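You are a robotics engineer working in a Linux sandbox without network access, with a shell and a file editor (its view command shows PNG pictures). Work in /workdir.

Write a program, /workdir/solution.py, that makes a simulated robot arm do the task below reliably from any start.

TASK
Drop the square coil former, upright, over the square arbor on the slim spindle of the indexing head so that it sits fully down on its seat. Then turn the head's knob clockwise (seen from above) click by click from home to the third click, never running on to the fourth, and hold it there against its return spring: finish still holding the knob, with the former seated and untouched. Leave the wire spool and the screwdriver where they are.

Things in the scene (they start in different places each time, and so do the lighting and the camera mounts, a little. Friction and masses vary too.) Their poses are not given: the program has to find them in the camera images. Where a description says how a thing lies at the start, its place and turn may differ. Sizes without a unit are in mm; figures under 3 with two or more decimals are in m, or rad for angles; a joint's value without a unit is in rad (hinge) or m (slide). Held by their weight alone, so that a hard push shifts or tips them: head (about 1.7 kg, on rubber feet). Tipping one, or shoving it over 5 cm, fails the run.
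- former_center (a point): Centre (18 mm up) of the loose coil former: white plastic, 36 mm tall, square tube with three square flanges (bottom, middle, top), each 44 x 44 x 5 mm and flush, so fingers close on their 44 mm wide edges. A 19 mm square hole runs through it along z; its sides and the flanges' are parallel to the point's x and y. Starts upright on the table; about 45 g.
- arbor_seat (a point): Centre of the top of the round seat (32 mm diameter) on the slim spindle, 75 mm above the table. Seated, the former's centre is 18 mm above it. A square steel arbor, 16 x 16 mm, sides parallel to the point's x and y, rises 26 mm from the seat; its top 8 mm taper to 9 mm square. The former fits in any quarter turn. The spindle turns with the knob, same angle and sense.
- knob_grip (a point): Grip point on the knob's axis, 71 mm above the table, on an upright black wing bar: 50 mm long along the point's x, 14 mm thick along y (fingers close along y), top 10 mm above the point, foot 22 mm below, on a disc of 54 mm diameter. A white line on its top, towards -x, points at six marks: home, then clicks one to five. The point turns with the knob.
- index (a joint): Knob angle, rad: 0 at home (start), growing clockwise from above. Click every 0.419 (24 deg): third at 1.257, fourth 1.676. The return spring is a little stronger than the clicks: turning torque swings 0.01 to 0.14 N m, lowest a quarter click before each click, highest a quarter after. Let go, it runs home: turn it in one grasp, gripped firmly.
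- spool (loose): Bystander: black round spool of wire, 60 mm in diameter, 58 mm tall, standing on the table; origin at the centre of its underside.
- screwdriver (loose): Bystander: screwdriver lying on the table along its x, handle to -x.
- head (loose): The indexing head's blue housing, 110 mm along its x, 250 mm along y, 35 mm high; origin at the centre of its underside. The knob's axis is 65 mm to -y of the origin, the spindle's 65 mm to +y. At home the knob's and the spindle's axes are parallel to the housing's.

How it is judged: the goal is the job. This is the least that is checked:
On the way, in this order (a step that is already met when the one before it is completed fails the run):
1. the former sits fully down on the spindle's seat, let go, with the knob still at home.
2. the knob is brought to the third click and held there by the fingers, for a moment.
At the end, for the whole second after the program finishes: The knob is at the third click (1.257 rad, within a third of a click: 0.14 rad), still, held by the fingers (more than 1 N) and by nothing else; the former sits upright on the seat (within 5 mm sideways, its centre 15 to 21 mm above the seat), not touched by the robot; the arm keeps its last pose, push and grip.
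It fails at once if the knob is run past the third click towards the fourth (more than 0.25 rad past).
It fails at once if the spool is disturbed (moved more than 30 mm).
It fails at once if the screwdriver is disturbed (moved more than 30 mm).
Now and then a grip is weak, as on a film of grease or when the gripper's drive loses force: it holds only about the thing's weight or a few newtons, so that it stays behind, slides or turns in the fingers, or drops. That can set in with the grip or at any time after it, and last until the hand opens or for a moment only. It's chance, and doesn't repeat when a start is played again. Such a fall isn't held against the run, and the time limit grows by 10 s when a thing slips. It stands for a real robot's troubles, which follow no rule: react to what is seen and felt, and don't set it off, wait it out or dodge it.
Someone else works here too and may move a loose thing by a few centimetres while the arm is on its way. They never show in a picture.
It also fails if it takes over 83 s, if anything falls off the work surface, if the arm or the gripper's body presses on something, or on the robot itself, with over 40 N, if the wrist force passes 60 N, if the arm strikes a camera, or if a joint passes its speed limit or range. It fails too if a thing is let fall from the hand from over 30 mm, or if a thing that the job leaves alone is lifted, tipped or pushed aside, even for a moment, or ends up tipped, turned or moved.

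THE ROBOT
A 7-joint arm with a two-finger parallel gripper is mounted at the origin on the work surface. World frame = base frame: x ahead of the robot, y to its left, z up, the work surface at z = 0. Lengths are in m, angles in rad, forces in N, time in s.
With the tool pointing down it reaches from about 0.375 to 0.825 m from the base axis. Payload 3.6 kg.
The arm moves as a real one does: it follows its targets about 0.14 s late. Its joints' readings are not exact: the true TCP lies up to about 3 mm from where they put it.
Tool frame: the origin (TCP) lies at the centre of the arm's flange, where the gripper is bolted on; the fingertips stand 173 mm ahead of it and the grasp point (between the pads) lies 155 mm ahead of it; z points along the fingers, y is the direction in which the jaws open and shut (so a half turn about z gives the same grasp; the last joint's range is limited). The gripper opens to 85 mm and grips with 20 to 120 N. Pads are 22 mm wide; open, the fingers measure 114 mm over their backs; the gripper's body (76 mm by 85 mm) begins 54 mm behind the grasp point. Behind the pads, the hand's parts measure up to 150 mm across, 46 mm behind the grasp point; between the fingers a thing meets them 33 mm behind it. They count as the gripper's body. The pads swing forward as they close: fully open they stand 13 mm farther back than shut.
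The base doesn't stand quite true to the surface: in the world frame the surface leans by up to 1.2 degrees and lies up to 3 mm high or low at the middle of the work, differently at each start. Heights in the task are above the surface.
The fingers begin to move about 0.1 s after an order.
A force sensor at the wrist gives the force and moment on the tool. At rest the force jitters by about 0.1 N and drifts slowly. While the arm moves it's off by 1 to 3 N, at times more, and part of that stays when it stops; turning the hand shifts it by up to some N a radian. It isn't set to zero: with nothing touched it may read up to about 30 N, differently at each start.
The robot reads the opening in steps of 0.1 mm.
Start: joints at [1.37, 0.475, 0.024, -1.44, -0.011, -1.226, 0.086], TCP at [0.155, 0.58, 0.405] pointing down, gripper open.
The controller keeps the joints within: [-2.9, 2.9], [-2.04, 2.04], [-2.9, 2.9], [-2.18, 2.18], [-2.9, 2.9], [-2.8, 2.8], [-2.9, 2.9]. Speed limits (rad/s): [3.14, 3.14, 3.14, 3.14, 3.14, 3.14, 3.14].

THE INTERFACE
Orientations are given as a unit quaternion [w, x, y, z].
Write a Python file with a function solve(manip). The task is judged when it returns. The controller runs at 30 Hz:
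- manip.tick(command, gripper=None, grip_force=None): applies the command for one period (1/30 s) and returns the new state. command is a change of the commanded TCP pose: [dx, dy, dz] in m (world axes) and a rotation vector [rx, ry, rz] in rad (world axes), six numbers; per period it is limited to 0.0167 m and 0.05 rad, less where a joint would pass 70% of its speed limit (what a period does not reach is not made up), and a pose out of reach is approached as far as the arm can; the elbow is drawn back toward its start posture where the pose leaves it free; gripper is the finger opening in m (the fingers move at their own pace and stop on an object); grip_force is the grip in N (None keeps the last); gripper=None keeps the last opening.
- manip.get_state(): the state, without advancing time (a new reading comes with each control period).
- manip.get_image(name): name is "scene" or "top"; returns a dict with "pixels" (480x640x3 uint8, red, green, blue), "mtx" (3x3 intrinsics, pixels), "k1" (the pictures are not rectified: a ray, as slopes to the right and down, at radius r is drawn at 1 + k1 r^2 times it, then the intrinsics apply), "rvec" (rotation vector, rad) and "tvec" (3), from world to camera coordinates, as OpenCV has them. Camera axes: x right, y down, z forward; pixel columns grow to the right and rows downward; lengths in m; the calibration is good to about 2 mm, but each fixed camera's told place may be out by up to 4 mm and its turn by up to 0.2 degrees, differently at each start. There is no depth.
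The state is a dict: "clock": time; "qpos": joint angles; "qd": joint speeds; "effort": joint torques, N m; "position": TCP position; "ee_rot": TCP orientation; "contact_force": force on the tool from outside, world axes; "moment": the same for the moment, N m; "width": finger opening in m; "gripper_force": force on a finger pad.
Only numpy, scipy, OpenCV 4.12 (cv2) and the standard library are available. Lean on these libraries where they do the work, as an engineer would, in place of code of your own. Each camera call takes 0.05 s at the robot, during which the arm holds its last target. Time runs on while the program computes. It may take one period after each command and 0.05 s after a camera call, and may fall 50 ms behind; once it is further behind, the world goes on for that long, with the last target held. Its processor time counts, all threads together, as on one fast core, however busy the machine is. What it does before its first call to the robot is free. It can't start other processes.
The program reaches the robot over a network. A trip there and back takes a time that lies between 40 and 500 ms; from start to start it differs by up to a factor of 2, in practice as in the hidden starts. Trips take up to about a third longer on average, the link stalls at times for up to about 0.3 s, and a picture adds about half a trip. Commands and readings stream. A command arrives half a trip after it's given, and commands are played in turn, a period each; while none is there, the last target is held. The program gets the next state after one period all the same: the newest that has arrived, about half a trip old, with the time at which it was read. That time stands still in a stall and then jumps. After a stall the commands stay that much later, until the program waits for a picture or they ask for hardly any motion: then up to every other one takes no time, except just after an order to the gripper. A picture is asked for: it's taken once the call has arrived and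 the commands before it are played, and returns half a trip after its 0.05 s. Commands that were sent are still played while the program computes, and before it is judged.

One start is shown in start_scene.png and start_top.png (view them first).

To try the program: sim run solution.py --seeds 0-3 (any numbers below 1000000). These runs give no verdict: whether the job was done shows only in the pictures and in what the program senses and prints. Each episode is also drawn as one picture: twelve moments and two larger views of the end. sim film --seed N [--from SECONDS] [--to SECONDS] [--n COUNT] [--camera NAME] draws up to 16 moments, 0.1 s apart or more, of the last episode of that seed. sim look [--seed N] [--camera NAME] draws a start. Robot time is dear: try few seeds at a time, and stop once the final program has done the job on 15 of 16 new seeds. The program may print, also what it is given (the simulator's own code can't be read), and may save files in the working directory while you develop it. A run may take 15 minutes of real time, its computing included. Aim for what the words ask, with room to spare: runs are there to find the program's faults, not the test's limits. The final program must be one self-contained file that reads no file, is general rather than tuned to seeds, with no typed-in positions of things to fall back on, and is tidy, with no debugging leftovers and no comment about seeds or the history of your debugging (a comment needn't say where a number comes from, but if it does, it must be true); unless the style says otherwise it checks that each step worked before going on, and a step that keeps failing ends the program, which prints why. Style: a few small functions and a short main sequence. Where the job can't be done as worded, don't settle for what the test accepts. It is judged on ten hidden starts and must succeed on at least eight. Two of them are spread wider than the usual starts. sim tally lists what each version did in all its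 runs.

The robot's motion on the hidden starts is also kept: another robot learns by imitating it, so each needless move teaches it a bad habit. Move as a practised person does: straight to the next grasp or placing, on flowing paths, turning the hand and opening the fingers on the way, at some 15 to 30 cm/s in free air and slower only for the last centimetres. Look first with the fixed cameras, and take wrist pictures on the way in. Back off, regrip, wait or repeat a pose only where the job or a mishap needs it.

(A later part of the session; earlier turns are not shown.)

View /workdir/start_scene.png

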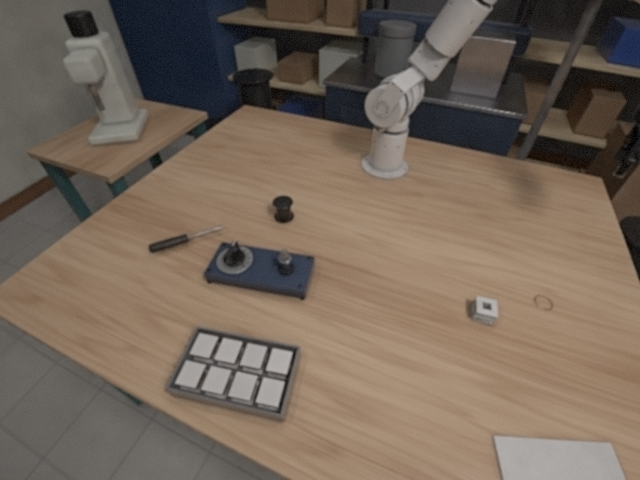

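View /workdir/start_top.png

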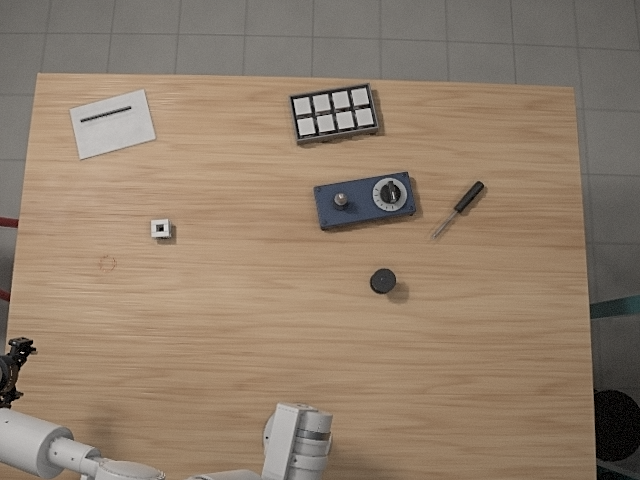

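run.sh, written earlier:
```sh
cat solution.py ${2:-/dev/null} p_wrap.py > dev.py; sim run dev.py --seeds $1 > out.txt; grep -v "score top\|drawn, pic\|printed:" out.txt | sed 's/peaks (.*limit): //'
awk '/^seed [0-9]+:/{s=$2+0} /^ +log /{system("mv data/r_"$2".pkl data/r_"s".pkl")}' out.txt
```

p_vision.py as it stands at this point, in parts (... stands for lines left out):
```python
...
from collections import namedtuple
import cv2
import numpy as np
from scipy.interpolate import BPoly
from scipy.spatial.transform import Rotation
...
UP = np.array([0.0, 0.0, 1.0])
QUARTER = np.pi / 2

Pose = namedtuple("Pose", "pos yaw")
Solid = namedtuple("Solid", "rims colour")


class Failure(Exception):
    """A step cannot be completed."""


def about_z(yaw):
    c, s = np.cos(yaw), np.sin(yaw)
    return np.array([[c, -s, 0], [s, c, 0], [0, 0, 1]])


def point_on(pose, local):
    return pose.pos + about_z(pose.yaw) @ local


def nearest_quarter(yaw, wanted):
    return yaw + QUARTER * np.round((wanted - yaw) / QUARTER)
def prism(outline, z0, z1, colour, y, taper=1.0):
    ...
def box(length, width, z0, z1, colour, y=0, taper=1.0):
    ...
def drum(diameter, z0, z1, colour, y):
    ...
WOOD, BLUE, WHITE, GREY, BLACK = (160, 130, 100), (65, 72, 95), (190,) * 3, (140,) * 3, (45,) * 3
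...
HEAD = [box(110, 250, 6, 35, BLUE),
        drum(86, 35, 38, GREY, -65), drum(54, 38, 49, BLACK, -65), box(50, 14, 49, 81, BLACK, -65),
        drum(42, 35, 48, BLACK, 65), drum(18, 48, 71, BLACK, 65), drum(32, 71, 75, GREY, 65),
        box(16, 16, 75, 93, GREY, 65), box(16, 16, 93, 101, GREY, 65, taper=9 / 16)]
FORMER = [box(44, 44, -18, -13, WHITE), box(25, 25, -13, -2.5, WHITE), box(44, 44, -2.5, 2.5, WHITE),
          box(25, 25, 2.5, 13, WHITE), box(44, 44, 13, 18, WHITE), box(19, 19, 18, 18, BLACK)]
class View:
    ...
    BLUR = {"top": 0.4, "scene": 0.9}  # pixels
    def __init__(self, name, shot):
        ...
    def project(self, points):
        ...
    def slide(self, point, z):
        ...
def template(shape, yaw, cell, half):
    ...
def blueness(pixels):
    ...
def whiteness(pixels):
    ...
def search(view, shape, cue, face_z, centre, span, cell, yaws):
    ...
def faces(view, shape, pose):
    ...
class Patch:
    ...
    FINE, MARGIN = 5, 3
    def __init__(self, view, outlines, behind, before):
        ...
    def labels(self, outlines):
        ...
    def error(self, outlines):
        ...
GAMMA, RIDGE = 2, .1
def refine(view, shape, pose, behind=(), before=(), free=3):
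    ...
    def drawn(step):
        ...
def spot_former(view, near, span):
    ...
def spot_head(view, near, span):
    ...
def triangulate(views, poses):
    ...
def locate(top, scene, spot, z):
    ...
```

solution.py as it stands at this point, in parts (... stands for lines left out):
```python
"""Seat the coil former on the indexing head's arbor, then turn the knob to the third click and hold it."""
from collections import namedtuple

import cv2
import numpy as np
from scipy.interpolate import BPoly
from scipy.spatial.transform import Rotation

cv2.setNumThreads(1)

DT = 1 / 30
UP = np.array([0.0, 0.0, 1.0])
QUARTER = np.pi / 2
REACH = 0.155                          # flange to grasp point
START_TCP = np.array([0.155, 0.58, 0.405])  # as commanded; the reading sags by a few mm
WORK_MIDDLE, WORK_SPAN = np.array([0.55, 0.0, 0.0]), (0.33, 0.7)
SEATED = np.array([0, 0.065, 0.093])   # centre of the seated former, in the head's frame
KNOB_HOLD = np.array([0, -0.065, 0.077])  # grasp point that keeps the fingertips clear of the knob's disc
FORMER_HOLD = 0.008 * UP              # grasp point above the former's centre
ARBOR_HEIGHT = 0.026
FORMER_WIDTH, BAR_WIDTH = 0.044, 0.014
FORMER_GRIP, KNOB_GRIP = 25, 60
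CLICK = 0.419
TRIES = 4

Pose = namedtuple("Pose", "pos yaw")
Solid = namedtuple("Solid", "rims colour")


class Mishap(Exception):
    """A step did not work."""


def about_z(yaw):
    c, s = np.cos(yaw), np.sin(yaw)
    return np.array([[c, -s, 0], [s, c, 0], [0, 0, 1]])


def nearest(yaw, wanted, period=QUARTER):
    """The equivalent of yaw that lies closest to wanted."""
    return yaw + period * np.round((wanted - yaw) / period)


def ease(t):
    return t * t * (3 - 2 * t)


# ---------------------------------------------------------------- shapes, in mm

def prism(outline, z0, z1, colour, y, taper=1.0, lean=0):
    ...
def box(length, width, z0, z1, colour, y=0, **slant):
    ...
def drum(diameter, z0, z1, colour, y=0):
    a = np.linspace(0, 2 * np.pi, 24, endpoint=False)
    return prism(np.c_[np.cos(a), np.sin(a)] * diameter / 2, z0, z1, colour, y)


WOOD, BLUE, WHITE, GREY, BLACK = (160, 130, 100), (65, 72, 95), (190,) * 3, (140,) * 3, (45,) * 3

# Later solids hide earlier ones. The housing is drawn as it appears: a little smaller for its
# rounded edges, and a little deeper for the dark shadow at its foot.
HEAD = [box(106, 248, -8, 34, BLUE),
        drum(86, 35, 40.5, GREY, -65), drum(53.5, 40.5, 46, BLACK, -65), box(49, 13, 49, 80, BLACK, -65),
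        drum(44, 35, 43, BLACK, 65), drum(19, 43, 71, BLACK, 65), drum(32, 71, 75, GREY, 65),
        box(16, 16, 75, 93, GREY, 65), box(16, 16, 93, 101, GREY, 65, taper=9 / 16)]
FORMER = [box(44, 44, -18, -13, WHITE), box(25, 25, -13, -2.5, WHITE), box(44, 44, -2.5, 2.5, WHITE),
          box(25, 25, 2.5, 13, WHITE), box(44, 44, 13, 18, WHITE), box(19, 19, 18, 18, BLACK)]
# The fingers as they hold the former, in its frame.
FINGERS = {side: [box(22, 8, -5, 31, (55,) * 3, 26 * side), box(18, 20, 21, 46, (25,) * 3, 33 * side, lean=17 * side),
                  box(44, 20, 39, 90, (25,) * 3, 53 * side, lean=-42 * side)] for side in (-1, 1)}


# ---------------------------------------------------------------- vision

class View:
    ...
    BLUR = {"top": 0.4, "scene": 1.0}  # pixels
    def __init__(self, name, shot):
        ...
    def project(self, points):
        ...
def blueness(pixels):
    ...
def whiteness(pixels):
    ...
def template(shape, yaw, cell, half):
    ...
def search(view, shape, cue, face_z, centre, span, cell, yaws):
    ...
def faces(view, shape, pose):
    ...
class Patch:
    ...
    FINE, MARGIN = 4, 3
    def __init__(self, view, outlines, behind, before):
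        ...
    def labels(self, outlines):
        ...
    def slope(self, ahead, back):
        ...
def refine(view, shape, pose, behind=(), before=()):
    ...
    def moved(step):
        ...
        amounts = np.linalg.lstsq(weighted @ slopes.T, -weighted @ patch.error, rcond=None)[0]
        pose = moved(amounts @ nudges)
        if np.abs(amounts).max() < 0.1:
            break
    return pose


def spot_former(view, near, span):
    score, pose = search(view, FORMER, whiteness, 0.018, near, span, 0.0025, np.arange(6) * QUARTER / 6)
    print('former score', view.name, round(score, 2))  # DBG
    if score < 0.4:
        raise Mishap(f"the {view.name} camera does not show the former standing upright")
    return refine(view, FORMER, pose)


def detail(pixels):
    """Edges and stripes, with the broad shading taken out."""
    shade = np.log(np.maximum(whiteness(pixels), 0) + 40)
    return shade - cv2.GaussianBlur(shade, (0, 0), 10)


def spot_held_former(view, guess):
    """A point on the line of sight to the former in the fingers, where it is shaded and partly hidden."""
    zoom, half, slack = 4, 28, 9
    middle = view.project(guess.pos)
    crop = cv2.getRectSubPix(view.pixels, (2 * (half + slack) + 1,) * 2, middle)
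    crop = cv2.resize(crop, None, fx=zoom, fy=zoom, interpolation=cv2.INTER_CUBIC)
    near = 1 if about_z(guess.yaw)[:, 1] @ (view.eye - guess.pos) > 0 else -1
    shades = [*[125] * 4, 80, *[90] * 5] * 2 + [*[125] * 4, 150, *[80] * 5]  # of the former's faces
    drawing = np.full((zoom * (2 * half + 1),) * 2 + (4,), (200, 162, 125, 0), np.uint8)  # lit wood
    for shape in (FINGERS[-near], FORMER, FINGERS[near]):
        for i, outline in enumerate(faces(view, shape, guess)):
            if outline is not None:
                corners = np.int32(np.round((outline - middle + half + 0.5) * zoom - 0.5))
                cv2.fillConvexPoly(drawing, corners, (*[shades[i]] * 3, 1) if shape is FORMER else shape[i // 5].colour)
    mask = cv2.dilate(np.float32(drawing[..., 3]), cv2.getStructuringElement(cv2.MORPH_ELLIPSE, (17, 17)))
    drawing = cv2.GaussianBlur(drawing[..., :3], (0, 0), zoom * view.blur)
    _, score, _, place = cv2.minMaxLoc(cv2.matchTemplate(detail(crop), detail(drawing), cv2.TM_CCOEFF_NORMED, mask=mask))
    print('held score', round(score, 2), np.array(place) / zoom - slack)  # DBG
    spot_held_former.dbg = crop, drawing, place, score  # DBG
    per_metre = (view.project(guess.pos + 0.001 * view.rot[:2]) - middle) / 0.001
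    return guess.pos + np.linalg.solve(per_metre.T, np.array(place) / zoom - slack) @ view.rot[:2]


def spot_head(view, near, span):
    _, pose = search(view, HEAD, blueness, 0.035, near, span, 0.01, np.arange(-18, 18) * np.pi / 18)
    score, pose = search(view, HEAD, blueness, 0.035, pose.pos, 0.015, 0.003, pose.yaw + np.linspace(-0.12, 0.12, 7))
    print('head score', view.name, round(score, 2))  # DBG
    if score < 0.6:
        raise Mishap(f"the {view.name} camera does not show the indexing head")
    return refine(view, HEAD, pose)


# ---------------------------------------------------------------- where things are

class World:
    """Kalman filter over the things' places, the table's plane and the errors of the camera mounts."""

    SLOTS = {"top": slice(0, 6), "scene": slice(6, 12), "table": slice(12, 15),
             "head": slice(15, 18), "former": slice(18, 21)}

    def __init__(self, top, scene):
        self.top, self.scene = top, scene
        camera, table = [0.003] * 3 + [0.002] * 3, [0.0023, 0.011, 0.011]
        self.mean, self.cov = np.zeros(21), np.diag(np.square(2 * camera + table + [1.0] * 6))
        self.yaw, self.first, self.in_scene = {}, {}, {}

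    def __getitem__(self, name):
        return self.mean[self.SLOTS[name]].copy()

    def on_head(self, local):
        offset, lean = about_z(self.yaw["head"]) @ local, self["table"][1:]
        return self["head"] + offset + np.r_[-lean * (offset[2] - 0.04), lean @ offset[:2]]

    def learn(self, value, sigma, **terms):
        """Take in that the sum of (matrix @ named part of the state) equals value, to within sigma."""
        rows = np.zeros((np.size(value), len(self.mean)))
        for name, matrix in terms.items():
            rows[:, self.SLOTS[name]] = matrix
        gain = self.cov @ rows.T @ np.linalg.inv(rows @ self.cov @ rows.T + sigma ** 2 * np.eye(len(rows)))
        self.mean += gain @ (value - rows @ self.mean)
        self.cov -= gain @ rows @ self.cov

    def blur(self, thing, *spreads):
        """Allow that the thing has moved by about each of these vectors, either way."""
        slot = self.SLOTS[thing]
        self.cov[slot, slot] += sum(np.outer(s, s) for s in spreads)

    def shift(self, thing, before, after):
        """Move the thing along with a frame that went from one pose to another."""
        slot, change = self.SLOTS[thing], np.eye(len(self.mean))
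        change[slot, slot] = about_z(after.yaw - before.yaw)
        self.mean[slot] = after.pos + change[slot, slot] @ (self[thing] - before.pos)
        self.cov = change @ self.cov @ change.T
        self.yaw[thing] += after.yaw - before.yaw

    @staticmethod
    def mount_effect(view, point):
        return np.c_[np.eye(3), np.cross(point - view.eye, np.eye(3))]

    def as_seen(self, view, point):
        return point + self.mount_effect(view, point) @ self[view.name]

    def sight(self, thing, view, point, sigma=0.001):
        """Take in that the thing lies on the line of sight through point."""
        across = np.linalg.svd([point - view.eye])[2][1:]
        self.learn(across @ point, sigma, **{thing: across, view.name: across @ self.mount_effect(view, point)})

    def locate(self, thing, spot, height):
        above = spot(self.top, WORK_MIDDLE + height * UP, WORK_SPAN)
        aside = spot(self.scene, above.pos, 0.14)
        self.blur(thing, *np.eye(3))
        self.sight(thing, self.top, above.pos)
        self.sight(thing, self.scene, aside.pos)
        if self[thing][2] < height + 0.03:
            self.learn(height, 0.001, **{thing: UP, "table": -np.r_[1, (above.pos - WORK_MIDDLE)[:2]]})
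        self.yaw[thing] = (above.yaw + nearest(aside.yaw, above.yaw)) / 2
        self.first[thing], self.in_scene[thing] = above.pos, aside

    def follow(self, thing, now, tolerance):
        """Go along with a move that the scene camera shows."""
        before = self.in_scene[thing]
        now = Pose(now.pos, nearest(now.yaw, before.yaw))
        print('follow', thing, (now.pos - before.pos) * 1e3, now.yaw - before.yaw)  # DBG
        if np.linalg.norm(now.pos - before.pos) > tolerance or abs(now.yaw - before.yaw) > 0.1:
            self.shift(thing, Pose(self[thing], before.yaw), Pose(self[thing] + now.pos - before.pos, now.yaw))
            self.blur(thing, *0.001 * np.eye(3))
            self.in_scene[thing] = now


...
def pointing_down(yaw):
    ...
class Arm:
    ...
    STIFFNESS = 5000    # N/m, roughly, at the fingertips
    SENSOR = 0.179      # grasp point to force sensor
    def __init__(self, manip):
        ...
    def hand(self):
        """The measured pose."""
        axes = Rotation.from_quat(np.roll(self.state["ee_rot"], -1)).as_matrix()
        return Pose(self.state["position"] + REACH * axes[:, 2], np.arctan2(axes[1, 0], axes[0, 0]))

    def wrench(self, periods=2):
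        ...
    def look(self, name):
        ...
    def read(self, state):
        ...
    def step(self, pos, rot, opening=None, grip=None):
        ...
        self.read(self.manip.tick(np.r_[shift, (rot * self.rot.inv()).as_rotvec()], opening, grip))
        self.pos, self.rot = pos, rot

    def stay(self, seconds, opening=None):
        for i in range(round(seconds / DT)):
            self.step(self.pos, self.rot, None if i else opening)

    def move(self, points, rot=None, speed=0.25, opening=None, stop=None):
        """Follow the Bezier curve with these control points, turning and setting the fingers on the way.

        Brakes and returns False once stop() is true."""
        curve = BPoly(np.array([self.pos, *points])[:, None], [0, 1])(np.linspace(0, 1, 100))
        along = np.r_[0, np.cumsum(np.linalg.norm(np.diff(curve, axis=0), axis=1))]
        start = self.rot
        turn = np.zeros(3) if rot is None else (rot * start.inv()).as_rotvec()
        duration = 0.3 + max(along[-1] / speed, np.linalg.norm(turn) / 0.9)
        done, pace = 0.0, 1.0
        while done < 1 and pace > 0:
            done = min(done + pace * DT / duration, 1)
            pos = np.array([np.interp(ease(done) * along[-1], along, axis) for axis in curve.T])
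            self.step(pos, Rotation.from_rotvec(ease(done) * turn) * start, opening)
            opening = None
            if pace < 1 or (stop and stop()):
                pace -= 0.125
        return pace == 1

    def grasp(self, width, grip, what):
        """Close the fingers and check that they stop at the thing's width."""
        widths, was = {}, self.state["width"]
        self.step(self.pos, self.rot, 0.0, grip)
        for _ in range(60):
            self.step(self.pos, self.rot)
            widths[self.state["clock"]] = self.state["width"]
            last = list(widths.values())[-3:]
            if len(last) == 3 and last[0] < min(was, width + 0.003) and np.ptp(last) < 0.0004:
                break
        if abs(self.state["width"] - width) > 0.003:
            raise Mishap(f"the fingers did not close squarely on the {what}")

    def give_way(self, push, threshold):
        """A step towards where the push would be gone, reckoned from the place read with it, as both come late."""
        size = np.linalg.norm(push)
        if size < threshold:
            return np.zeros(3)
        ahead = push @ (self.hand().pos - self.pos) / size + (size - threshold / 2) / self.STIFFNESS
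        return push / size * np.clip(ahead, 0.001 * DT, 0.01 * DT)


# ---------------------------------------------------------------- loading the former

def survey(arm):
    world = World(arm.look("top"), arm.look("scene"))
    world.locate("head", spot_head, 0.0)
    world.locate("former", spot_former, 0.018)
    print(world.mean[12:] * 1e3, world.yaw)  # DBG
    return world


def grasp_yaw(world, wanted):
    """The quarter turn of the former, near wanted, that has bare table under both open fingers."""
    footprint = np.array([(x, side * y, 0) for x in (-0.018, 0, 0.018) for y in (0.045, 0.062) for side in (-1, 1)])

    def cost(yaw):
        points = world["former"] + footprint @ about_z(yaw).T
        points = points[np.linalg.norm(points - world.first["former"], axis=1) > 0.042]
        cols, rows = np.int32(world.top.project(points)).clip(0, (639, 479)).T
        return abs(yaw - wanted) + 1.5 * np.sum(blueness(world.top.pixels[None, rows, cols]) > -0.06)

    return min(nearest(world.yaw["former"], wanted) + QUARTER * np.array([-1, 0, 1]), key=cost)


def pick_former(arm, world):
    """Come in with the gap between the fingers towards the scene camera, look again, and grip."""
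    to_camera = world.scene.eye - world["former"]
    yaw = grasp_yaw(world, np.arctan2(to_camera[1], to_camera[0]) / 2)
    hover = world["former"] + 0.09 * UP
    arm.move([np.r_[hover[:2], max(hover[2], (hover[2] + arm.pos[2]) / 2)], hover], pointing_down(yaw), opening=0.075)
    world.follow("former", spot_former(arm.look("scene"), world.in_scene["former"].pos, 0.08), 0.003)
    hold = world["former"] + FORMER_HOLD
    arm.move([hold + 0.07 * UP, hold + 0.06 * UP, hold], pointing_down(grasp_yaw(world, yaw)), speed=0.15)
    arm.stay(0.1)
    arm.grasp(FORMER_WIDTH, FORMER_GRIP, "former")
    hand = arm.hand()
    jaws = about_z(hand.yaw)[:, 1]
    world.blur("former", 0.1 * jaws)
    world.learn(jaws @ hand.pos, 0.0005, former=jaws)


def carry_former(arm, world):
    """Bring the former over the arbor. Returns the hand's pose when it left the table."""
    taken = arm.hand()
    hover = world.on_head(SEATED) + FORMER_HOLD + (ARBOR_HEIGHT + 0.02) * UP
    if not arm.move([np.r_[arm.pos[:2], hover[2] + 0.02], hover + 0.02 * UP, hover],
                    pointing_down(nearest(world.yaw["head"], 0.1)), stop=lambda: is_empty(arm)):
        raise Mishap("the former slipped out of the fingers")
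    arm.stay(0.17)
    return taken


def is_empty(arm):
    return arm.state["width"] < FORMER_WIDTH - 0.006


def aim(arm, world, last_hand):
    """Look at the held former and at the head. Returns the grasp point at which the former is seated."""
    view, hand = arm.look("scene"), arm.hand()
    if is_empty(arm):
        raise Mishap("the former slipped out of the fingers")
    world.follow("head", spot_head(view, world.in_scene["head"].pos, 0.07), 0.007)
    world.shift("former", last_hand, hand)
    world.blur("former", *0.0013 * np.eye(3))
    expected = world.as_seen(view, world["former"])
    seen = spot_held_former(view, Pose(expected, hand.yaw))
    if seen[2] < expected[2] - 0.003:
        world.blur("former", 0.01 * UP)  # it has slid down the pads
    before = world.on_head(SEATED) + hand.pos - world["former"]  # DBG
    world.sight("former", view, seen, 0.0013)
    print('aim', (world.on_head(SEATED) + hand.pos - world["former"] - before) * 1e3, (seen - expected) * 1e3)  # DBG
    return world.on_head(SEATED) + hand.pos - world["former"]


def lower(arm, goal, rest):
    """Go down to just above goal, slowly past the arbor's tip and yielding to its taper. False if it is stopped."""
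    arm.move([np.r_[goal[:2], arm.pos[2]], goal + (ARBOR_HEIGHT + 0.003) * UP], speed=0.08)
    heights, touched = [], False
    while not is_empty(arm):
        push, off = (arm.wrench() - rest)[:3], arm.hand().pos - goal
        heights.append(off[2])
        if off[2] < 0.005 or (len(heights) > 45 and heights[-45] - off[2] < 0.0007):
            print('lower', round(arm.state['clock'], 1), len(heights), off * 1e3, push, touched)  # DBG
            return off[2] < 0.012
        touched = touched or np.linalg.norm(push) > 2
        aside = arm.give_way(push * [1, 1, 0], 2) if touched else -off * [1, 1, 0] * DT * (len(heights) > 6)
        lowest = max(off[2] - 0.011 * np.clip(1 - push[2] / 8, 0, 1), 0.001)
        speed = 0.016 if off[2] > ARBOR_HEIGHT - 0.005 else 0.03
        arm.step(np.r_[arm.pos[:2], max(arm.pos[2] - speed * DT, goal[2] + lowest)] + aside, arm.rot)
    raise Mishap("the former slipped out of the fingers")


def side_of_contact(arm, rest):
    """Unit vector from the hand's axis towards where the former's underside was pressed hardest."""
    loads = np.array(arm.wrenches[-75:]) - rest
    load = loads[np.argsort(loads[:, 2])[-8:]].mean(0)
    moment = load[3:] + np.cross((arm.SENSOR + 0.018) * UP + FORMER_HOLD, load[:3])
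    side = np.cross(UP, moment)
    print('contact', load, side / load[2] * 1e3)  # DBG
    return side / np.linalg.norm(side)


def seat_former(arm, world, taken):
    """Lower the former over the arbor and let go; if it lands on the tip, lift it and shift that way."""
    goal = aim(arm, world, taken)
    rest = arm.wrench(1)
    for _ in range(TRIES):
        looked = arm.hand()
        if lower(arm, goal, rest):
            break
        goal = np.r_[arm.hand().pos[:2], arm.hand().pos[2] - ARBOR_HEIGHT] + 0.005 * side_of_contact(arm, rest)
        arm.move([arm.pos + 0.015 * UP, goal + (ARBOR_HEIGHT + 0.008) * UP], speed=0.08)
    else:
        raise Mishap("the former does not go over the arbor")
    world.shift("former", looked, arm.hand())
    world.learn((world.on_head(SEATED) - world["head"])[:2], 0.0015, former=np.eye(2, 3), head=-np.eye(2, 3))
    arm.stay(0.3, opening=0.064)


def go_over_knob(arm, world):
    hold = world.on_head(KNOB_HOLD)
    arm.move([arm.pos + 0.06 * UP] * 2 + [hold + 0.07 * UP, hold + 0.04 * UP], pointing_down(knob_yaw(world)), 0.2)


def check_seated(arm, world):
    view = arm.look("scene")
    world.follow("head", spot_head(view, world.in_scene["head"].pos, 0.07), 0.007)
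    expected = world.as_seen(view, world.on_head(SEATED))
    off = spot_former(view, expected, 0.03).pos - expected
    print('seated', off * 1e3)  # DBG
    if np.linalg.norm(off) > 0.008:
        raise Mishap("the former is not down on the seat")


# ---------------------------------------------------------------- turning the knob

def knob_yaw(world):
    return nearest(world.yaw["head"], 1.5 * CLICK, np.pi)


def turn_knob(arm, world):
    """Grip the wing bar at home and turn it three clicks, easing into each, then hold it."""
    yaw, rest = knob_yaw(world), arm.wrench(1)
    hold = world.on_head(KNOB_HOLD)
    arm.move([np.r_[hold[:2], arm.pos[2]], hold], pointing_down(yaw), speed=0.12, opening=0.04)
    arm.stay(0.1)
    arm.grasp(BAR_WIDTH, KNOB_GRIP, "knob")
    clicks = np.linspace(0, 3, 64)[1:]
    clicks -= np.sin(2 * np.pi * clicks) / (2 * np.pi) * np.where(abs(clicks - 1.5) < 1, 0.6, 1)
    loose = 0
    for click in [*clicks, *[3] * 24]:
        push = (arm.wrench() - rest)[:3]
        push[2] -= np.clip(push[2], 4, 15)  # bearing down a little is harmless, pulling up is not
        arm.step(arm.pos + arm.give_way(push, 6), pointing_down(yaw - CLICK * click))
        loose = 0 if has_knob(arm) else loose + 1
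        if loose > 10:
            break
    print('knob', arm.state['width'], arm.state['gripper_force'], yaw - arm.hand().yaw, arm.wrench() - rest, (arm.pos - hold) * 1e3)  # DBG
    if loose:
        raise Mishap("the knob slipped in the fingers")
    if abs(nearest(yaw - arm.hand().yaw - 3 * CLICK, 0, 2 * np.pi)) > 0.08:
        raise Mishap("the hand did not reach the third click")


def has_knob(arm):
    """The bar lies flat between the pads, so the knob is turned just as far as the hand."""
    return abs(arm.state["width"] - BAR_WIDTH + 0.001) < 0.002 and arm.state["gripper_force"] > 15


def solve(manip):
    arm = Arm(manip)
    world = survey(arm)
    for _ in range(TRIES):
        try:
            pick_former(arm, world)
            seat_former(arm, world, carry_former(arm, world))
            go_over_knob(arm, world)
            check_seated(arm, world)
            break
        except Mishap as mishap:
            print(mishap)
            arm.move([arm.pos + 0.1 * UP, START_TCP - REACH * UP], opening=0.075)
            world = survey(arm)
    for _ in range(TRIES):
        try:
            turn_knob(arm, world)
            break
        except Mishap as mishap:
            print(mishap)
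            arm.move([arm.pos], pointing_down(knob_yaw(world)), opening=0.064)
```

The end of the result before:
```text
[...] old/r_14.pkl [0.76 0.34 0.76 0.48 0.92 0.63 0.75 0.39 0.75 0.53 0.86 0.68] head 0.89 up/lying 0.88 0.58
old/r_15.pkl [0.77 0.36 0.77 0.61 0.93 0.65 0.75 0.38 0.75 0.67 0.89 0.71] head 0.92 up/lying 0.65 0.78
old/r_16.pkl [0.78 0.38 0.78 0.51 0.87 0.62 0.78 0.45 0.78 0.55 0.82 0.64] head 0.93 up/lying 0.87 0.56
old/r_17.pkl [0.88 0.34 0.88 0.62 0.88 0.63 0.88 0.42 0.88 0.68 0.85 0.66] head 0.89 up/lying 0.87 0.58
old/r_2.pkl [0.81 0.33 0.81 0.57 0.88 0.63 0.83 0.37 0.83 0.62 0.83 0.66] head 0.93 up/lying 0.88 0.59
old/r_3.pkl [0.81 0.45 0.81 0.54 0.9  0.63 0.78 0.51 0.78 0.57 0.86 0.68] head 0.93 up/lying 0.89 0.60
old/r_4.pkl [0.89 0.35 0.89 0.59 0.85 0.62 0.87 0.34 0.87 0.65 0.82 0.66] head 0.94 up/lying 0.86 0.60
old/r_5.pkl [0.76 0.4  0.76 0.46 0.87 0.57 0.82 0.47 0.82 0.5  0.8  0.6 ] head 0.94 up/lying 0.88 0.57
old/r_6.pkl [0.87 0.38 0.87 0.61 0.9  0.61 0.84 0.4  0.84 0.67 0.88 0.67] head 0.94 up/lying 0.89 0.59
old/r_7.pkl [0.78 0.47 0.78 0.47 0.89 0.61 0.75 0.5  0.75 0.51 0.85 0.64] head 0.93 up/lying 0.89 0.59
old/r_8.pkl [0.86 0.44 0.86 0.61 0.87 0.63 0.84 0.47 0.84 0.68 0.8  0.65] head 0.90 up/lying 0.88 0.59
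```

```bash
cd /workdir; python3 - <<'E'
s=open('solution.py').read()
def rep(a,b):
    global s
    assert a in s,a
    s=s.replace(a,b)
def between(a,b,new):
    global s
    i=s.index(a); j=len(s) if b is None else s.index(b,i); s=s[:i]+new+s[j:]
between("REACH = ","Pose = ",'''REACH = 0.155                               # flange to grasp point
START_TCP = np.array([0.155, 0.58, 0.405])  # as commanded; the reading sags by a few mm
WORK_MIDDLE, WORK_SPAN = np.array([0.55, 0.0, 0.0]), (0.33, 0.7)  # the area that is searched
SEATED = np.array([0, 0.065, 0.093])        # centre of the seated former, in the head's frame
KNOB_HOLD = np.array([0, -0.065, 0.077])    # grasp point there that keeps the fingertips off the disc
FORMER_HOLD = 0.008 * UP                    # grasp point above the former's centre
STANDING, LYING = 0.018, 0.022              # height of the former's centre
ARBOR_HEIGHT = 0.026
FORMER_WIDTH, BAR_WIDTH = 0.044, 0.013      # openings read when gripping them
FORMER_GRIP, KNOB_GRIP = 25, 60
WIDE, LET_GO = 0.075, 0.064                 # openings
CLICK = 0.419
TRIES = 4

''')
between("class Mishap","def about_z",'''class Failure(Exception):
    """The job cannot go on."""


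class Mishap(Failure):
    """A step did not work, and may be tried again."""


''')
rep("def ease(t)",'''def bearing(vector):
    return np.arctan2(vector[1], vector[0])


def ease(t)''')
rep("# The fingers as they hold",'''FORMER_ON_SIDE = [box(44, 31, -22, 12, (110, 100, 90))] + [box(44, 5, -22, 22, WHITE, y) for y in (-15.5, 0, 15.5)]
# The fingers as they hold''')
between("def spot_former","def detail",'''def spot_former(view, near, span):
    """The upright former. A wide search takes in look-alikes, so it has to match better."""
    score, pose = search(view, FORMER, whiteness, STANDING, near, span, 0.0025, np.arange(6) * QUARTER / 6)
    print('former score', view.name, round(score, 2))  # DBG
    if score < (0.7 if np.max(span) > 0.15 else 0.5):
        raise Mishap(f"the {view.name} camera does not show the former standing where it should")
    return refine(view, FORMER, pose)


def spot_lying_former(view):
    score, pose = search(view, FORMER_ON_SIDE, whiteness, LYING, WORK_MIDDLE + LYING * UP, WORK_SPAN, 0.002,
                         np.arange(18) * np.pi / 18)
    print('lying score', round(score, 2), pose)  # DBG
    if score < 0.65:
        raise Failure("the former is nowhere to be seen, upright or on its side")
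    return pose


''')
rep('raise Mishap(f"the {view.name} camera does not show the indexing head")','raise Failure(f"the {view.name} camera does not show the indexing head")')
between("def spot_held_former","def spot_head",'''def draw_held_former(view, pose, half, zoom):
    """How the former looks in the fingers, and a mask of the former with a narrow rim."""
    near = 1 if about_z(pose.yaw)[:, 1] @ (view.eye - pose.pos) > 0 else -1
    edges, groove, hole = [125] * 4, [80] + [90] * 5, [80] * 5
    shades = 2 * (edges + groove) + edges + [150] + hole
    drawing = np.full((zoom * (2 * half + 1),) * 2 + (4,), (*np.multiply(WOOD, 1.25), 0), np.uint8)
    for shape in (FINGERS[-near], FORMER, FINGERS[near]):
        for i, outline in enumerate(faces(view, shape, pose)):
            if outline is not None:
                corners = np.int32(np.round((outline - view.project(pose.pos) + half + 0.5) * zoom - 0.5))
                cv2.fillConvexPoly(drawing, corners, (*[shades[i]] * 3, 1) if shape is FORMER else shape[i // 5].colour)
    rim = cv2.getStructuringElement(cv2.MORPH_ELLIPSE, (4 * zoom + 1,) * 2)
    return cv2.GaussianBlur(drawing[..., :3], (0, 0), zoom * view.blur), cv2.dilate(np.float32(drawing[..., 3]), rim)


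def spot_held_former(view, guess):
    """A point on the line of sight to the former in the fingers, where it is shaded and partly hidden."""
    zoom, half, slack = 4, 28, 9
    middle = view.project(guess.pos)
    crop = cv2.getRectSubPix(view.pixels, (2 * (half + slack) + 1,) * 2, middle)
    crop = cv2.resize(crop, None, fx=zoom, fy=zoom, interpolation=cv2.INTER_CUBIC)
    drawing, mask = draw_held_former(view, guess, half, zoom)
    scores = cv2.matchTemplate(detail(crop), detail(drawing), cv2.TM_CCOEFF_NORMED, mask=mask)
    shift = np.array(cv2.minMaxLoc(scores)[3]) / zoom - slack
    print('held score', round(scores.max(), 2), shift)  # DBG
    per_metre = (view.project(guess.pos + 0.001 * view.rot[:2]) - middle) / 0.001
    return guess.pos + np.linalg.solve(per_metre.T, shift) @ view.rot[:2]


''')
rep('''    def __init__(self, top, scene):
        self.top, self.scene = top, scene
''','''    def __init__(self):
''')
rep("        self.yaw, self.first, self.in_scene = {}, {}, {}\n","""        self.yaw = {}
        self.top = self.scene = None        # the last pictures with the arm out of the way
        self.in_top, self.in_scene = {}, {}  # each thing's pose as one camera alone puts it
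""")
rep('''    def on_head(self, local):
''','''    def on_head(self, local):
        """A point of the head, which leans with the table about the level at which it is seen."""
''')
rep('''    def learn(self''','''    def floor_under(self, point):
        """Height above the table of what a thing at this place rests on."""
        local = (point - self["head"]) @ about_z(self.yaw["head"])
        return 0.035 * np.all(np.abs(local[:2]) < (0.06, 0.13))

    def learn(self''')
rep('''    def mount_effect(view, point):
''','''    def mount_effect(view, point):
        """How a shift and a small turn of the camera's mount displace what it sees."""
''')
between("    def locate(self","    def follow",'''    def rests(self, thing, height, near):
        self.learn(height, 0.001, **{thing: UP, "table": -np.r_[1, (near - WORK_MIDDLE)[:2]]})

    def locate(self, thing, spot, height):
        """Find the thing afresh with both cameras."""
        above = spot(self.top, WORK_MIDDLE + height * UP, WORK_SPAN)
        raised = thing != "head" and self.floor_under(above.pos) > 0
        aside = spot(self.scene, above.pos + 0.06 * raised * UP, 0.07 if raised else 0.04)
        self.blur(thing, *np.eye(3))
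        self.sight(thing, self.top, above.pos)
        self.sight(thing, self.scene, aside.pos)
        if not raised:
            self.rests(thing, height, above.pos)
        self.yaw[thing] = (above.yaw + nearest(aside.yaw, above.yaw)) / 2
        self.in_top[thing], self.in_scene[thing] = above, aside

    def put_former(self, view, seen, height):
        """Place the former afresh from one picture and its height above the table."""
        self.blur("former", *np.eye(3))
        self.sight("former", view, seen.pos)
        self.rests("former", height, seen.pos)
        self.yaw["former"] = seen.yaw
        self.in_scene["former"] = Pose(self.as_seen(self.scene, self["former"]), seen.yaw)

''')
rep("np.arctan2(axes[1, 0], axes[0, 0])","bearing(axes[:, 0])")
between("    def grasp(self","    def give_way",'''    def close(self, width, grip):
        """Close the fingers until they come to rest at about this width, or below it."""
        widths = {}
        self.step(self.pos, self.rot, 0.0, grip)
        for _ in range(60):
            self.step(self.pos, self.rot)
            widths[self.state["clock"]] = self.state["width"]
            last = list(widths.values())[-3:]
            if len(last) == 3 and last[0] < width + 0.003 and np.ptp(last) < 0.0004:
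                return

    def grasp(self, width, grip, what):
        """Close on a thing of this width, and again if the grip is felt to be weak."""
        for _ in range(TRIES):
            self.close(width, grip)
            if abs(self.state["width"] - width) > 0.003:
                raise Mishap(f"the fingers did not close squarely on the {what}")
            if self.state["gripper_force"] > grip / 4:
                return
            print(f"weak grip on the {what}: gripping again")
            self.stay(0.7, opening=width + 0.025)
        raise Failure(f"the grip on the {what} stays weak")

''')
between("# ---------------------------------------------------------------- loading",None,'''# ---------------------------------------------------------------- loading the former

def survey(arm, world):
    world.top, world.scene = arm.look("top"), arm.look("scene")
    world.locate("head", spot_head, 0.0)
    world.locate("former", spot_former, STANDING)
    print(world.mean[12:] * 1e3, world.yaw)  # DBG


def look_at_head(arm, world):
    view = arm.look("scene")
    world.follow("head", spot_head(view, world.in_scene["head"].pos, 0.07), 0.006)
    return view


def grasp_yaw(world, wanted):
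    """The quarter turn of the former, near wanted, that leaves room for both open fingers."""
    footprint = np.array([(x, side * y, 0) for x in (-0.018, 0, 0.018) for y in (0.045, 0.06) for side in (-1, 1)])

    def cost(yaw):
        points = world["former"] + footprint @ about_z(yaw).T
        if world.floor_under(world["former"]):
            posts = np.array([world.on_head(SEATED), world.on_head(KNOB_HOLD)])
            blocked = np.linalg.norm((points[:, None] - posts)[..., :2], axis=2) < 0.03
        else:
            points = points[np.linalg.norm(points - world.in_top["former"].pos, axis=1) > 0.042]
            cols, rows = np.int32(world.top.project(points)).clip(0, (639, 479)).T
            blocked = blueness(world.top.pixels[None, rows, cols]) > -0.06  # anything but bare wood
        return abs(yaw - wanted) + 1.5 * blocked.sum()

    return min(nearest(world.yaw["former"], wanted) + QUARTER * np.array([-1, 0, 1]), key=cost)


def come_over_former(arm, world, yaw):
    hover = world["former"] + 0.09 * UP
    arm.move([np.r_[hover[:2], max(hover[2], (hover[2] + arm.pos[2]) / 2)], hover], pointing_down(yaw), opening=WIDE)


def grip_former(arm, world, yaw):
    hold = world["former"] + FORMER_HOLD
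    arm.move([hold + 0.08 * UP, hold + 0.07 * UP, hold], pointing_down(yaw), speed=0.15, turned_by=0.5)
    arm.stay(0.1)
    arm.grasp(FORMER_WIDTH, FORMER_GRIP, "former")
    hand = arm.hand()
    jaws = about_z(hand.yaw)[:, 1]
    world.blur("former", 0.1 * jaws)
    world.learn(jaws @ hand.pos, 0.0005, former=jaws)  # the jaws have centred it


def pick_former(arm, world):
    """Come in with the gap between the fingers towards the scene camera, look again, and grip."""
    yaw = grasp_yaw(world, bearing(world.scene.eye - world["former"]) / 2)
    come_over_former(arm, world, yaw)
    world.follow("former", spot_former(arm.look("scene"), world.in_scene["former"].pos, 0.08), 0.003)
    grip_former(arm, world, grasp_yaw(world, yaw))


def is_empty(arm):
    return arm.state["width"] < FORMER_WIDTH - 0.006


def check_held(arm):
    if is_empty(arm):
        raise Mishap("the former slipped out of the fingers")


def carry_former(arm, world):
    """Bring the former over the arbor."""
    taken = arm.hand()
    hover = world.on_head(SEATED) + FORMER_HOLD + (ARBOR_HEIGHT + 0.02) * UP
    lift = [np.r_[arm.pos[:2], hover[2] + 0.02]] * (3 if world.floor_under(taken.pos) else 1)
    arm.move([*lift, hover + 0.02 * UP, hover], pointing_down(nearest(world.yaw["head"], 0.1)), stop=is_empty)
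    check_held(arm)
    arm.stay(0.17)
    view = look_at_head(arm, world)
    check_held(arm)
    world.shift("former", taken, arm.hand())
    world.blur("former", *0.0013 * np.eye(3))
    return view


def aim(arm, world, view):
    """The grasp point at which the former, as the picture shows it in the fingers, will be seated."""
    hand = arm.hand()
    expected = world.as_seen(view, world["former"])
    seen = spot_held_former(view, Pose(expected, hand.yaw))
    if seen[2] < expected[2] - 0.0025:
        world.blur("former", 0.01 * UP)  # it has slid down the pads
    world.sight("former", view, seen, 0.0013)
    print('aim', (seen - expected) * 1e3)  # DBG
    return world.on_head(SEATED) + hand.pos - world["former"]


def lower(arm, goal, rest):
    """Go down to just above goal, slowly past the arbor's tip and yielding to its taper. False if stopped short."""
    if np.linalg.norm((goal - arm.pos)[:2]) > 0.008:
        arm.move([np.r_[goal[:2], arm.pos[2]]], speed=0.1)
    heights, target, speed, touched = [], goal.copy(), 0.0, False
    while True:
        check_held(arm)
        push, off = (arm.wrench() - rest)[:3], arm.hand().pos - goal
        heights.append(off[2])
        if off[2] < 0.005 or (len(heights) > 40 and heights[-40] - off[2] < 0.0007):
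            print('lower', round(arm.state['clock'], 1), len(heights), off * 1e3, push, touched)  # DBG
            return off[2] < 0.012
        touched = touched or (np.linalg.norm(push) > 2 and off[2] < ARBOR_HEIGHT + 0.006)
        if len(heights) > 18 and off[2] > ARBOR_HEIGHT:
            target -= off * DT  # take up the play in the joints
        aside = arm.give_way(push * [1, 1, 0], 2) if touched else 0.2 * (target - arm.pos) * [1, 1, 0]
        height = arm.pos[2] - goal[2]
        pace = 0.016 + 4 * max(height - ARBOR_HEIGHT - 0.002, 0) if off[2] > ARBOR_HEIGHT - 0.006 else 0.03
        speed = min(speed + 0.2 * DT, pace)
        lowest = min(off[2] - 0.011, height, ARBOR_HEIGHT - 0.002)
        if push[2] > 2.5:
            lowest = off[2] - 0.011 * max(1 - push[2] / 8, 0)
        arm.step(np.r_[arm.pos[:2], goal[2] + max(height - speed * DT, lowest, 0.001)] + aside, arm.rot)


def side_of_contact(arm, rest):
    """Unit vector from the hand's axis towards where the former's underside was lately pressed."""
    loads = np.array(arm.wrenches[-75:]) - rest
    load = loads[np.argsort(loads[:, 2])[-8:]].mean(0)
    moment = load[3:] + np.cross((arm.SENSOR + STANDING) * UP + FORMER_HOLD, load[:3])
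    side = np.cross(UP, moment)
    print('contact', load, side / load[2] * 1e3)  # DBG
    return side / np.linalg.norm(side)


def seat_former(arm, world, goal):
    """Lower the former over the arbor and let go; if it lands on the tip, lift it and shift that way."""
    looked, rest = arm.hand(), arm.wrench(1)
    for _ in range(TRIES):
        if lower(arm, goal, rest):
            break
        print("the former landed on the arbor's tip: shifting it")
        goal = arm.hand().pos - ARBOR_HEIGHT * UP + 0.005 * side_of_contact(arm, rest)
        arm.move([arm.pos + 0.015 * UP, goal + (ARBOR_HEIGHT + 0.01) * UP], speed=0.08)
        arm.stay(0.4)
    else:
        raise Failure("the former does not go over the arbor")
    world.shift("former", looked, arm.hand())
    world.learn((world.on_head(SEATED) - world["head"])[:2], 0.0015, former=np.eye(2, 3), head=-np.eye(2, 3))
    arm.stay(0.3, opening=LET_GO)


def is_seated(world):
    return np.linalg.norm(world["former"] - world.on_head(SEATED)) < 0.007


def check_seated(arm, world):
    view = look_at_head(arm, world)
    expected = world.as_seen(view, world.on_head(SEATED))
    print('seated', (spot_former(view, expected, 0.03).pos - expected) * 1e3)  # DBG
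    if np.linalg.norm(spot_former(view, expected, 0.03).pos - expected) > 0.007:
        raise Mishap("the former is not down on the seat")


def load_former(arm, world):
    """Put the former on the seat. Ends with the open hand above the knob, from where the seat can be seen."""
    if not is_seated(world):
        pick_former(arm, world)
        view = carry_former(arm, world)
        seat_former(arm, world, aim(arm, world, view))
    hold = world.on_head(KNOB_HOLD)
    arm.move([arm.pos + 0.06 * UP] * 2 + [hold + 0.07 * UP, hold + 0.04 * UP], pointing_down(knob_yaw(world)), 0.2)
    check_seated(arm, world)


# ---------------------------------------------------------------- after losing the former

def stand_former_up(arm, world):
    """Take the lying former to where it last stood and set it down tilted so far that it settles upright."""
    stood, seen = world.in_top["former"].pos, spot_lying_former(world.top)
    world.put_former(world.top, seen, LYING + world.floor_under(seen.pos))
    yaw = nearest(seen.yaw + QUARTER, bearing(stood), np.pi)
    come_over_former(arm, world, yaw)
    grip_former(arm, world, yaw)
    yaw = nearest(bearing(stood) + QUARTER, yaw, np.pi)
    world.put_former(world.top, Pose(stood, yaw), STANDING)
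    outward = about_z(bearing(stood))[:, 0]
    tilt = Rotation.from_rotvec(1.1 * outward * np.sign(np.cross(outward, world["head"])[2]))  # away from the head
    release = world["former"] + 0.012 * UP + tilt.apply(FORMER_HOLD)
    arm.move([arm.pos + 0.13 * UP, release + 0.13 * UP, release + 0.05 * UP, release], tilt * pointing_down(yaw),
             speed=0.12, stop=is_empty)
    arm.stay(0.4)
    check_held(arm)
    arm.stay(0.5, opening=WIDE)
    arm.move([arm.pos + 0.09 * UP], speed=0.15)


def find_former_again(arm, world):
    """Look for it from where the hand is; if that leaves doubt, clear the view and use both cameras."""
    if arm.pos[2] < 0.13:
        arm.stay(0.3, opening=WIDE)
        arm.move([np.r_[arm.pos[:2], 0.15]])
    with suppress(Mishap):
        view = arm.look("scene")
        seen = spot_former(view, np.r_[world.in_scene["former"].pos[:2], STANDING], 0.3)
        if np.linalg.norm(seen.pos - world["head"]) > 0.2:
            world.put_former(view, seen, STANDING)
            return
    arm.move([arm.pos + 0.1 * UP, START_TCP - REACH * UP], opening=WIDE)
    try:
        survey(arm, world)
    except Mishap:
        stand_former_up(arm, world)


# ---------------------------------------------------------------- turning the knob

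def knob_yaw(world):
    return nearest(world.yaw["head"], 1.5 * CLICK, np.pi)


def has_knob(arm):
    """The bar lies flat between the pads, so the knob is turned just as far as the hand."""
    return abs(arm.state["width"] - BAR_WIDTH) < 0.0015 and arm.state["gripper_force"] > KNOB_GRIP / 4


def turn_knob(arm, world):
    """Grip the wing bar at home and turn it three clicks, slowing at each, then hold it."""
    yaw, hold, rest = knob_yaw(world), world.on_head(KNOB_HOLD), arm.wrench(1)
    arm.move([np.r_[hold[:2], arm.pos[2]], hold], pointing_down(yaw), speed=0.12, opening=0.04)
    arm.stay(0.1)
    arm.grasp(BAR_WIDTH, KNOB_GRIP, "knob")
    clicks = np.linspace(0, 3, 64)[1:]
    clicks -= np.sin(2 * np.pi * clicks) / (2 * np.pi) * np.where(abs(clicks - 1.5) < 1, 0.6, 1)
    loose = held = 0
    for click in [*clicks, *[3] * 60]:
        push = (arm.wrench() - rest)[:3]
        push[2] -= np.clip(push[2], 4, 15)  # bearing down a little is harmless, pulling up is not
        arm.step(arm.pos + arm.give_way(push, 6), pointing_down(yaw - CLICK * click))
        arrived = abs(nearest(yaw - 3 * CLICK - arm.hand().yaw, 0, 2 * np.pi)) < 0.04
        loose = 0 if has_knob(arm) else loose + 1
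        held = held + 1 if arrived and not loose else 0
        if loose > 10:
            raise Mishap("the knob slipped in the fingers")
        if held > 12:
            print('knob', arm.state['width'], arm.state['gripper_force'], yaw - arm.hand().yaw, arm.wrench() - rest, (arm.pos - hold) * 1e3)  # DBG
            return
    raise Mishap("the knob did not reach the third click")


def let_knob_home(arm, world):
    arm.stay(0.3, opening=LET_GO)
    arm.move([arm.pos + 0.04 * UP], pointing_down(knob_yaw(world)), speed=0.12)
    look_at_head(arm, world)


# ---------------------------------------------------------------- the job

def insist(step, recover, arm, world):
    for attempt in range(TRIES):
        try:
            if attempt:
                recover(arm, world)
            return step(arm, world)
        except Mishap as mishap:
            print(mishap)
    raise Failure(f"{step.__name__} failed {TRIES} times")


def solve(manip):
    arm, world = Arm(manip), World()
    try:
        survey(arm, world)
        insist(load_former, find_former_again, arm, world)
        insist(turn_knob, let_knob_home, arm, world)
        print("done: the former is seated and the knob is held at the third click")
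    except Failure as failure:
        print("stopped:", failure)
''')
rep("from collections import namedtuple\n","from collections import namedtuple\nfrom contextlib import suppress\n")
rep("opening=None, stop=None):","opening=None, stop=None, turned_by=1.0):")
rep("        Brakes and returns False once stop() is true.\"\"\"","        The turn is over after the share turned_by of the time. Brakes early once stop(arm) is true.\"\"\"")
rep("np.linalg.norm(turn) / 0.9)","np.linalg.norm(turn) / (0.9 * turned_by))")
rep("Rotation.from_rotvec(ease(done) * turn)","Rotation.from_rotvec(ease(min(done / turned_by, 1)) * turn)")
rep("(stop and stop()):","(stop and stop(self)):"); rep("        return pace == 1\n","")
rep('"""Bring the former over the arbor."""','"""Bring the former over the arbor. Returns a picture of it there."""')
open('src.py','w').write(s)
E
sed -i 's/^cat solution.py/grep -v "# DBG" src.py > solution.py; cat src.py/; s/score top/score top\\|head score\\|follow head/' run.sh
cat > phase.py <<'E'
import pickle,sys,numpy as np
from scipy.spatial.transform import Rotation as R
for f in sys.argv[1:]:
    log,_=pickle.load(open(f,'rb')); i=[k for k,l in enumerate(log) if l[2]==60][-1]
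    S=[l[3] for l in log[i+12:]]; y=np.array([R.from_quat(s['ee_rot'],scalar_first=True).as_euler('ZYX')[0] for s in S]); th=y[-1]-y+1.257
    M=np.array([s['moment'][2] for s in S]); m=(th>.15)&(th<1.23); t=th[m]; w=2*np.pi/.419
    c=np.linalg.lstsq(np.c_[np.sin(w*t),np.cos(w*t),t*0+1,t,t*t],M[m],rcond=None)[0]
    print(f,'amp %.3f final knob angle %.3f'%(np.hypot(*c[:2]),1.257+np.arctan2(c[1],c[0])/w))
E
python3 phase.py old/r_?.pkl
cat > x_fault.py <<'E'

_aim=aim
def aim(arm,world,view):
    a=abs(world.top.eye[0])*1e6; e=np.array([np.cos(a),np.sin(a),0])*.008; print('INJECT',e*1e3); return _aim(arm,world,view)+e
_hk=has_knob; _n=[0]
def has_knob(arm):
    _n[0]+=1
    if _n[0]==45: arm.step(arm.pos,arm.rot,.022)
    return _hk(arm)
E
bash run.sh 18-21 x_fault.py
```

```text
old/r_1.pkl amp 0.051 final knob angle 1.253
old/r_2.pkl amp 0.051 final knob angle 1.256
old/r_3.pkl amp 0.052 final knob angle 1.252
old/r_4.pkl amp 0.051 final knob angle 1.253
old/r_5.pkl amp 0.050 final knob angle 1.252
old/r_6.pkl amp 0.054 final knob angle 1.259
old/r_7.pkl amp 0.055 final knob angle 1.242
old/r_8.pkl amp 0.051 final knob angle 1.262
seed 18: ran (26.62 s, 0.61 s of it while the program computed)
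  {'wrist_N': 28.63, 'joint_speed': 0.29}; upsets: ['former was moved 35 mm at 2.8 s']
    former score scene 0.88
    [ -0.2091  -0.8233   3.5201 568.0144 -29.8377  -0.4696 507.0316 244.2366  18.7884] {'head': -0.30313598655437407, 'former': 0.45412405893091284}
    former score scene 0.91
    follow former [30.6111 16.5603  0.    ] 0.012808428938755778
    INJECT [-3.643  -7.1224  0.    ]
    held score 0.8 [ 2.25 -1.  ]
    aim [-2.9497  3.6798  1.3239]
    lower 10.3 71 [ 0.5899 -0.1873 27.2518] [-0.0724 -0.3583 18.7182] True
    the former landed on the arbor's tip: shifting it
    contact [-3.2523 -0.0578 25.5644  0.3383  0.7245  0.0254] [-2.259  13.6975  0.    ]
    lower 13.1 58 [-0.1891  0.2266  4.6625] [-0.3337 -0.1521 -0.2093] False
    former score scene 0.91
    seated [-5.6928 -1.8842  0.    ]
    former score scene 0.91
    the knob slipped in the fingers
    knob 0.01296 64.55112934112549 1.2576281218022203 [-9.6588 -0.2824 23.4104  0.8026  1.6785 -0.431 ] [-0.8667 -0.0576  1.0097]
    done: the former is seated and the knob is held at the third click
    log 188119
seed 19: ran (24.06 s, 0.6 s of it while the program computed)
  {'wrist_N': 20.84, 'joint_speed': 0.29}
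    former score scene 0.88
    [   0.4579    0.3665    7.0803  524.8717 -103.7576   -0.3574  553.8258  300.6325   20.7704] {'head': -0.3029784893700237, 'former': 1.3533290927475008}
    former score scene 0.88
    follow former [ 0.145  -0.1973  0.    ] -0.004916442989818304
    INJECT [-3.398  -7.2425  0.    ]
    held score 0.72 [1.25 0.  ]
    aim [-0.9045  2.5687  0.039 ]
    lower 10.4 70 [-0.163   2.3467  4.9858] [-0.4103  2.1895  0.1502] True
    former score scene 0.77
    seated [-3.4423 -3.1825  0.    ]
    former score scene 0.77
    the knob slipped in the fingers
    knob 0.01269 63.96333932876587 1.2563119507886782 [-1.1659 -0.2327 19.9293  0.5595 -0.4504 -0.1284] [-0.0325  0.0169  0.3427]
    done: the former is seated and the knob is held at the third click
    log 193832
seed 20: ran (27.44 s, 0.57 s of it while the program computed)
  {'wrist_N': 29.47, 'joint_speed': 0.29}; upsets: ['former was moved 26 mm at 2.8 s']
    former score scene 0.86
    [ -0.2418   0.0299  -4.6542 556.5699 -30.3912   0.0054 553.8326 242.0993  16.4914] {'head': 0.010806500483280919, 'former': 0.579445802271034}
    former score scene 0.88
    follow former [-20.6178  15.821    0.    ] -0.026655319046989145
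    INJECT [-1.8602  7.7807  0.    ]
    held score 0.82 [-0.75 -0.5 ]
    aim [-0.2741 -1.7404  0.7369]
    lower 10.5 71 [ 0.4066 -0.1746 27.3472] [ 0.0335  0.8139 19.1823] True
    the former landed on the arbor's tip: shifting it
    contact [-3.9825  0.9636 27.4741 -0.1215  0.823  -0.0425] [ -0.239  -11.6122   0.    ]
    lower 13.3 58 [-0.2194 -0.3889  4.268 ] [-0.0087  0.0374  0.0327] False
    former score scene 0.93
    seated [-3.6981  0.653   0.    ]
    former score scene 0.93
    the knob slipped in the fingers
    knob 0.012825 64.55335557460785 1.2562067094416944 [-13.0227  -2.0014  22.2405   0.4012   2.1065  -0.1037] [-2.2313 -1.5241  0.4893]
    done: the former is seated and the knob is held at the third click
    log 396119
seed 21: ran (24.03 s, 0.58 s of it while the program computed)
  {'wrist_N': 24.43, 'joint_speed': 0.29}
    former score scene 0.84
    [  0.8582  -1.0443  -2.5178 504.006   -1.3206   1.1143 536.4024 382.9184  17.8406] {'head': -0.2825034615256696, 'former': 0.13517467176914538}
    former score scene 0.81
    follow former [-0.1579 -0.0119  0.    ] -0.0016755894029604618
    INJECT [ 4.2313 -6.7894  0.    ]
    held score 0.69 [0.75 0.25]
    aim [-0.0808  1.6527 -0.385 ]
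    lower 10.3 73 [-2.2857  3.2032  4.6035] [0.866  3.8129 1.0009] True
    former score scene 0.82
    seated [-0.3905 -0.3976  0.    ]
    former score scene 0.82
    the knob slipped in the fingers
    knob 0.012825 64.57070589065552 1.2536442294631658 [-8.0176  1.0017 22.7791 -0.3296  1.7863  0.3748] [-0.5889  0.0954  0.8234]
    done: the former is seated and the knob is held at the third click
    log 389437
4 run
```

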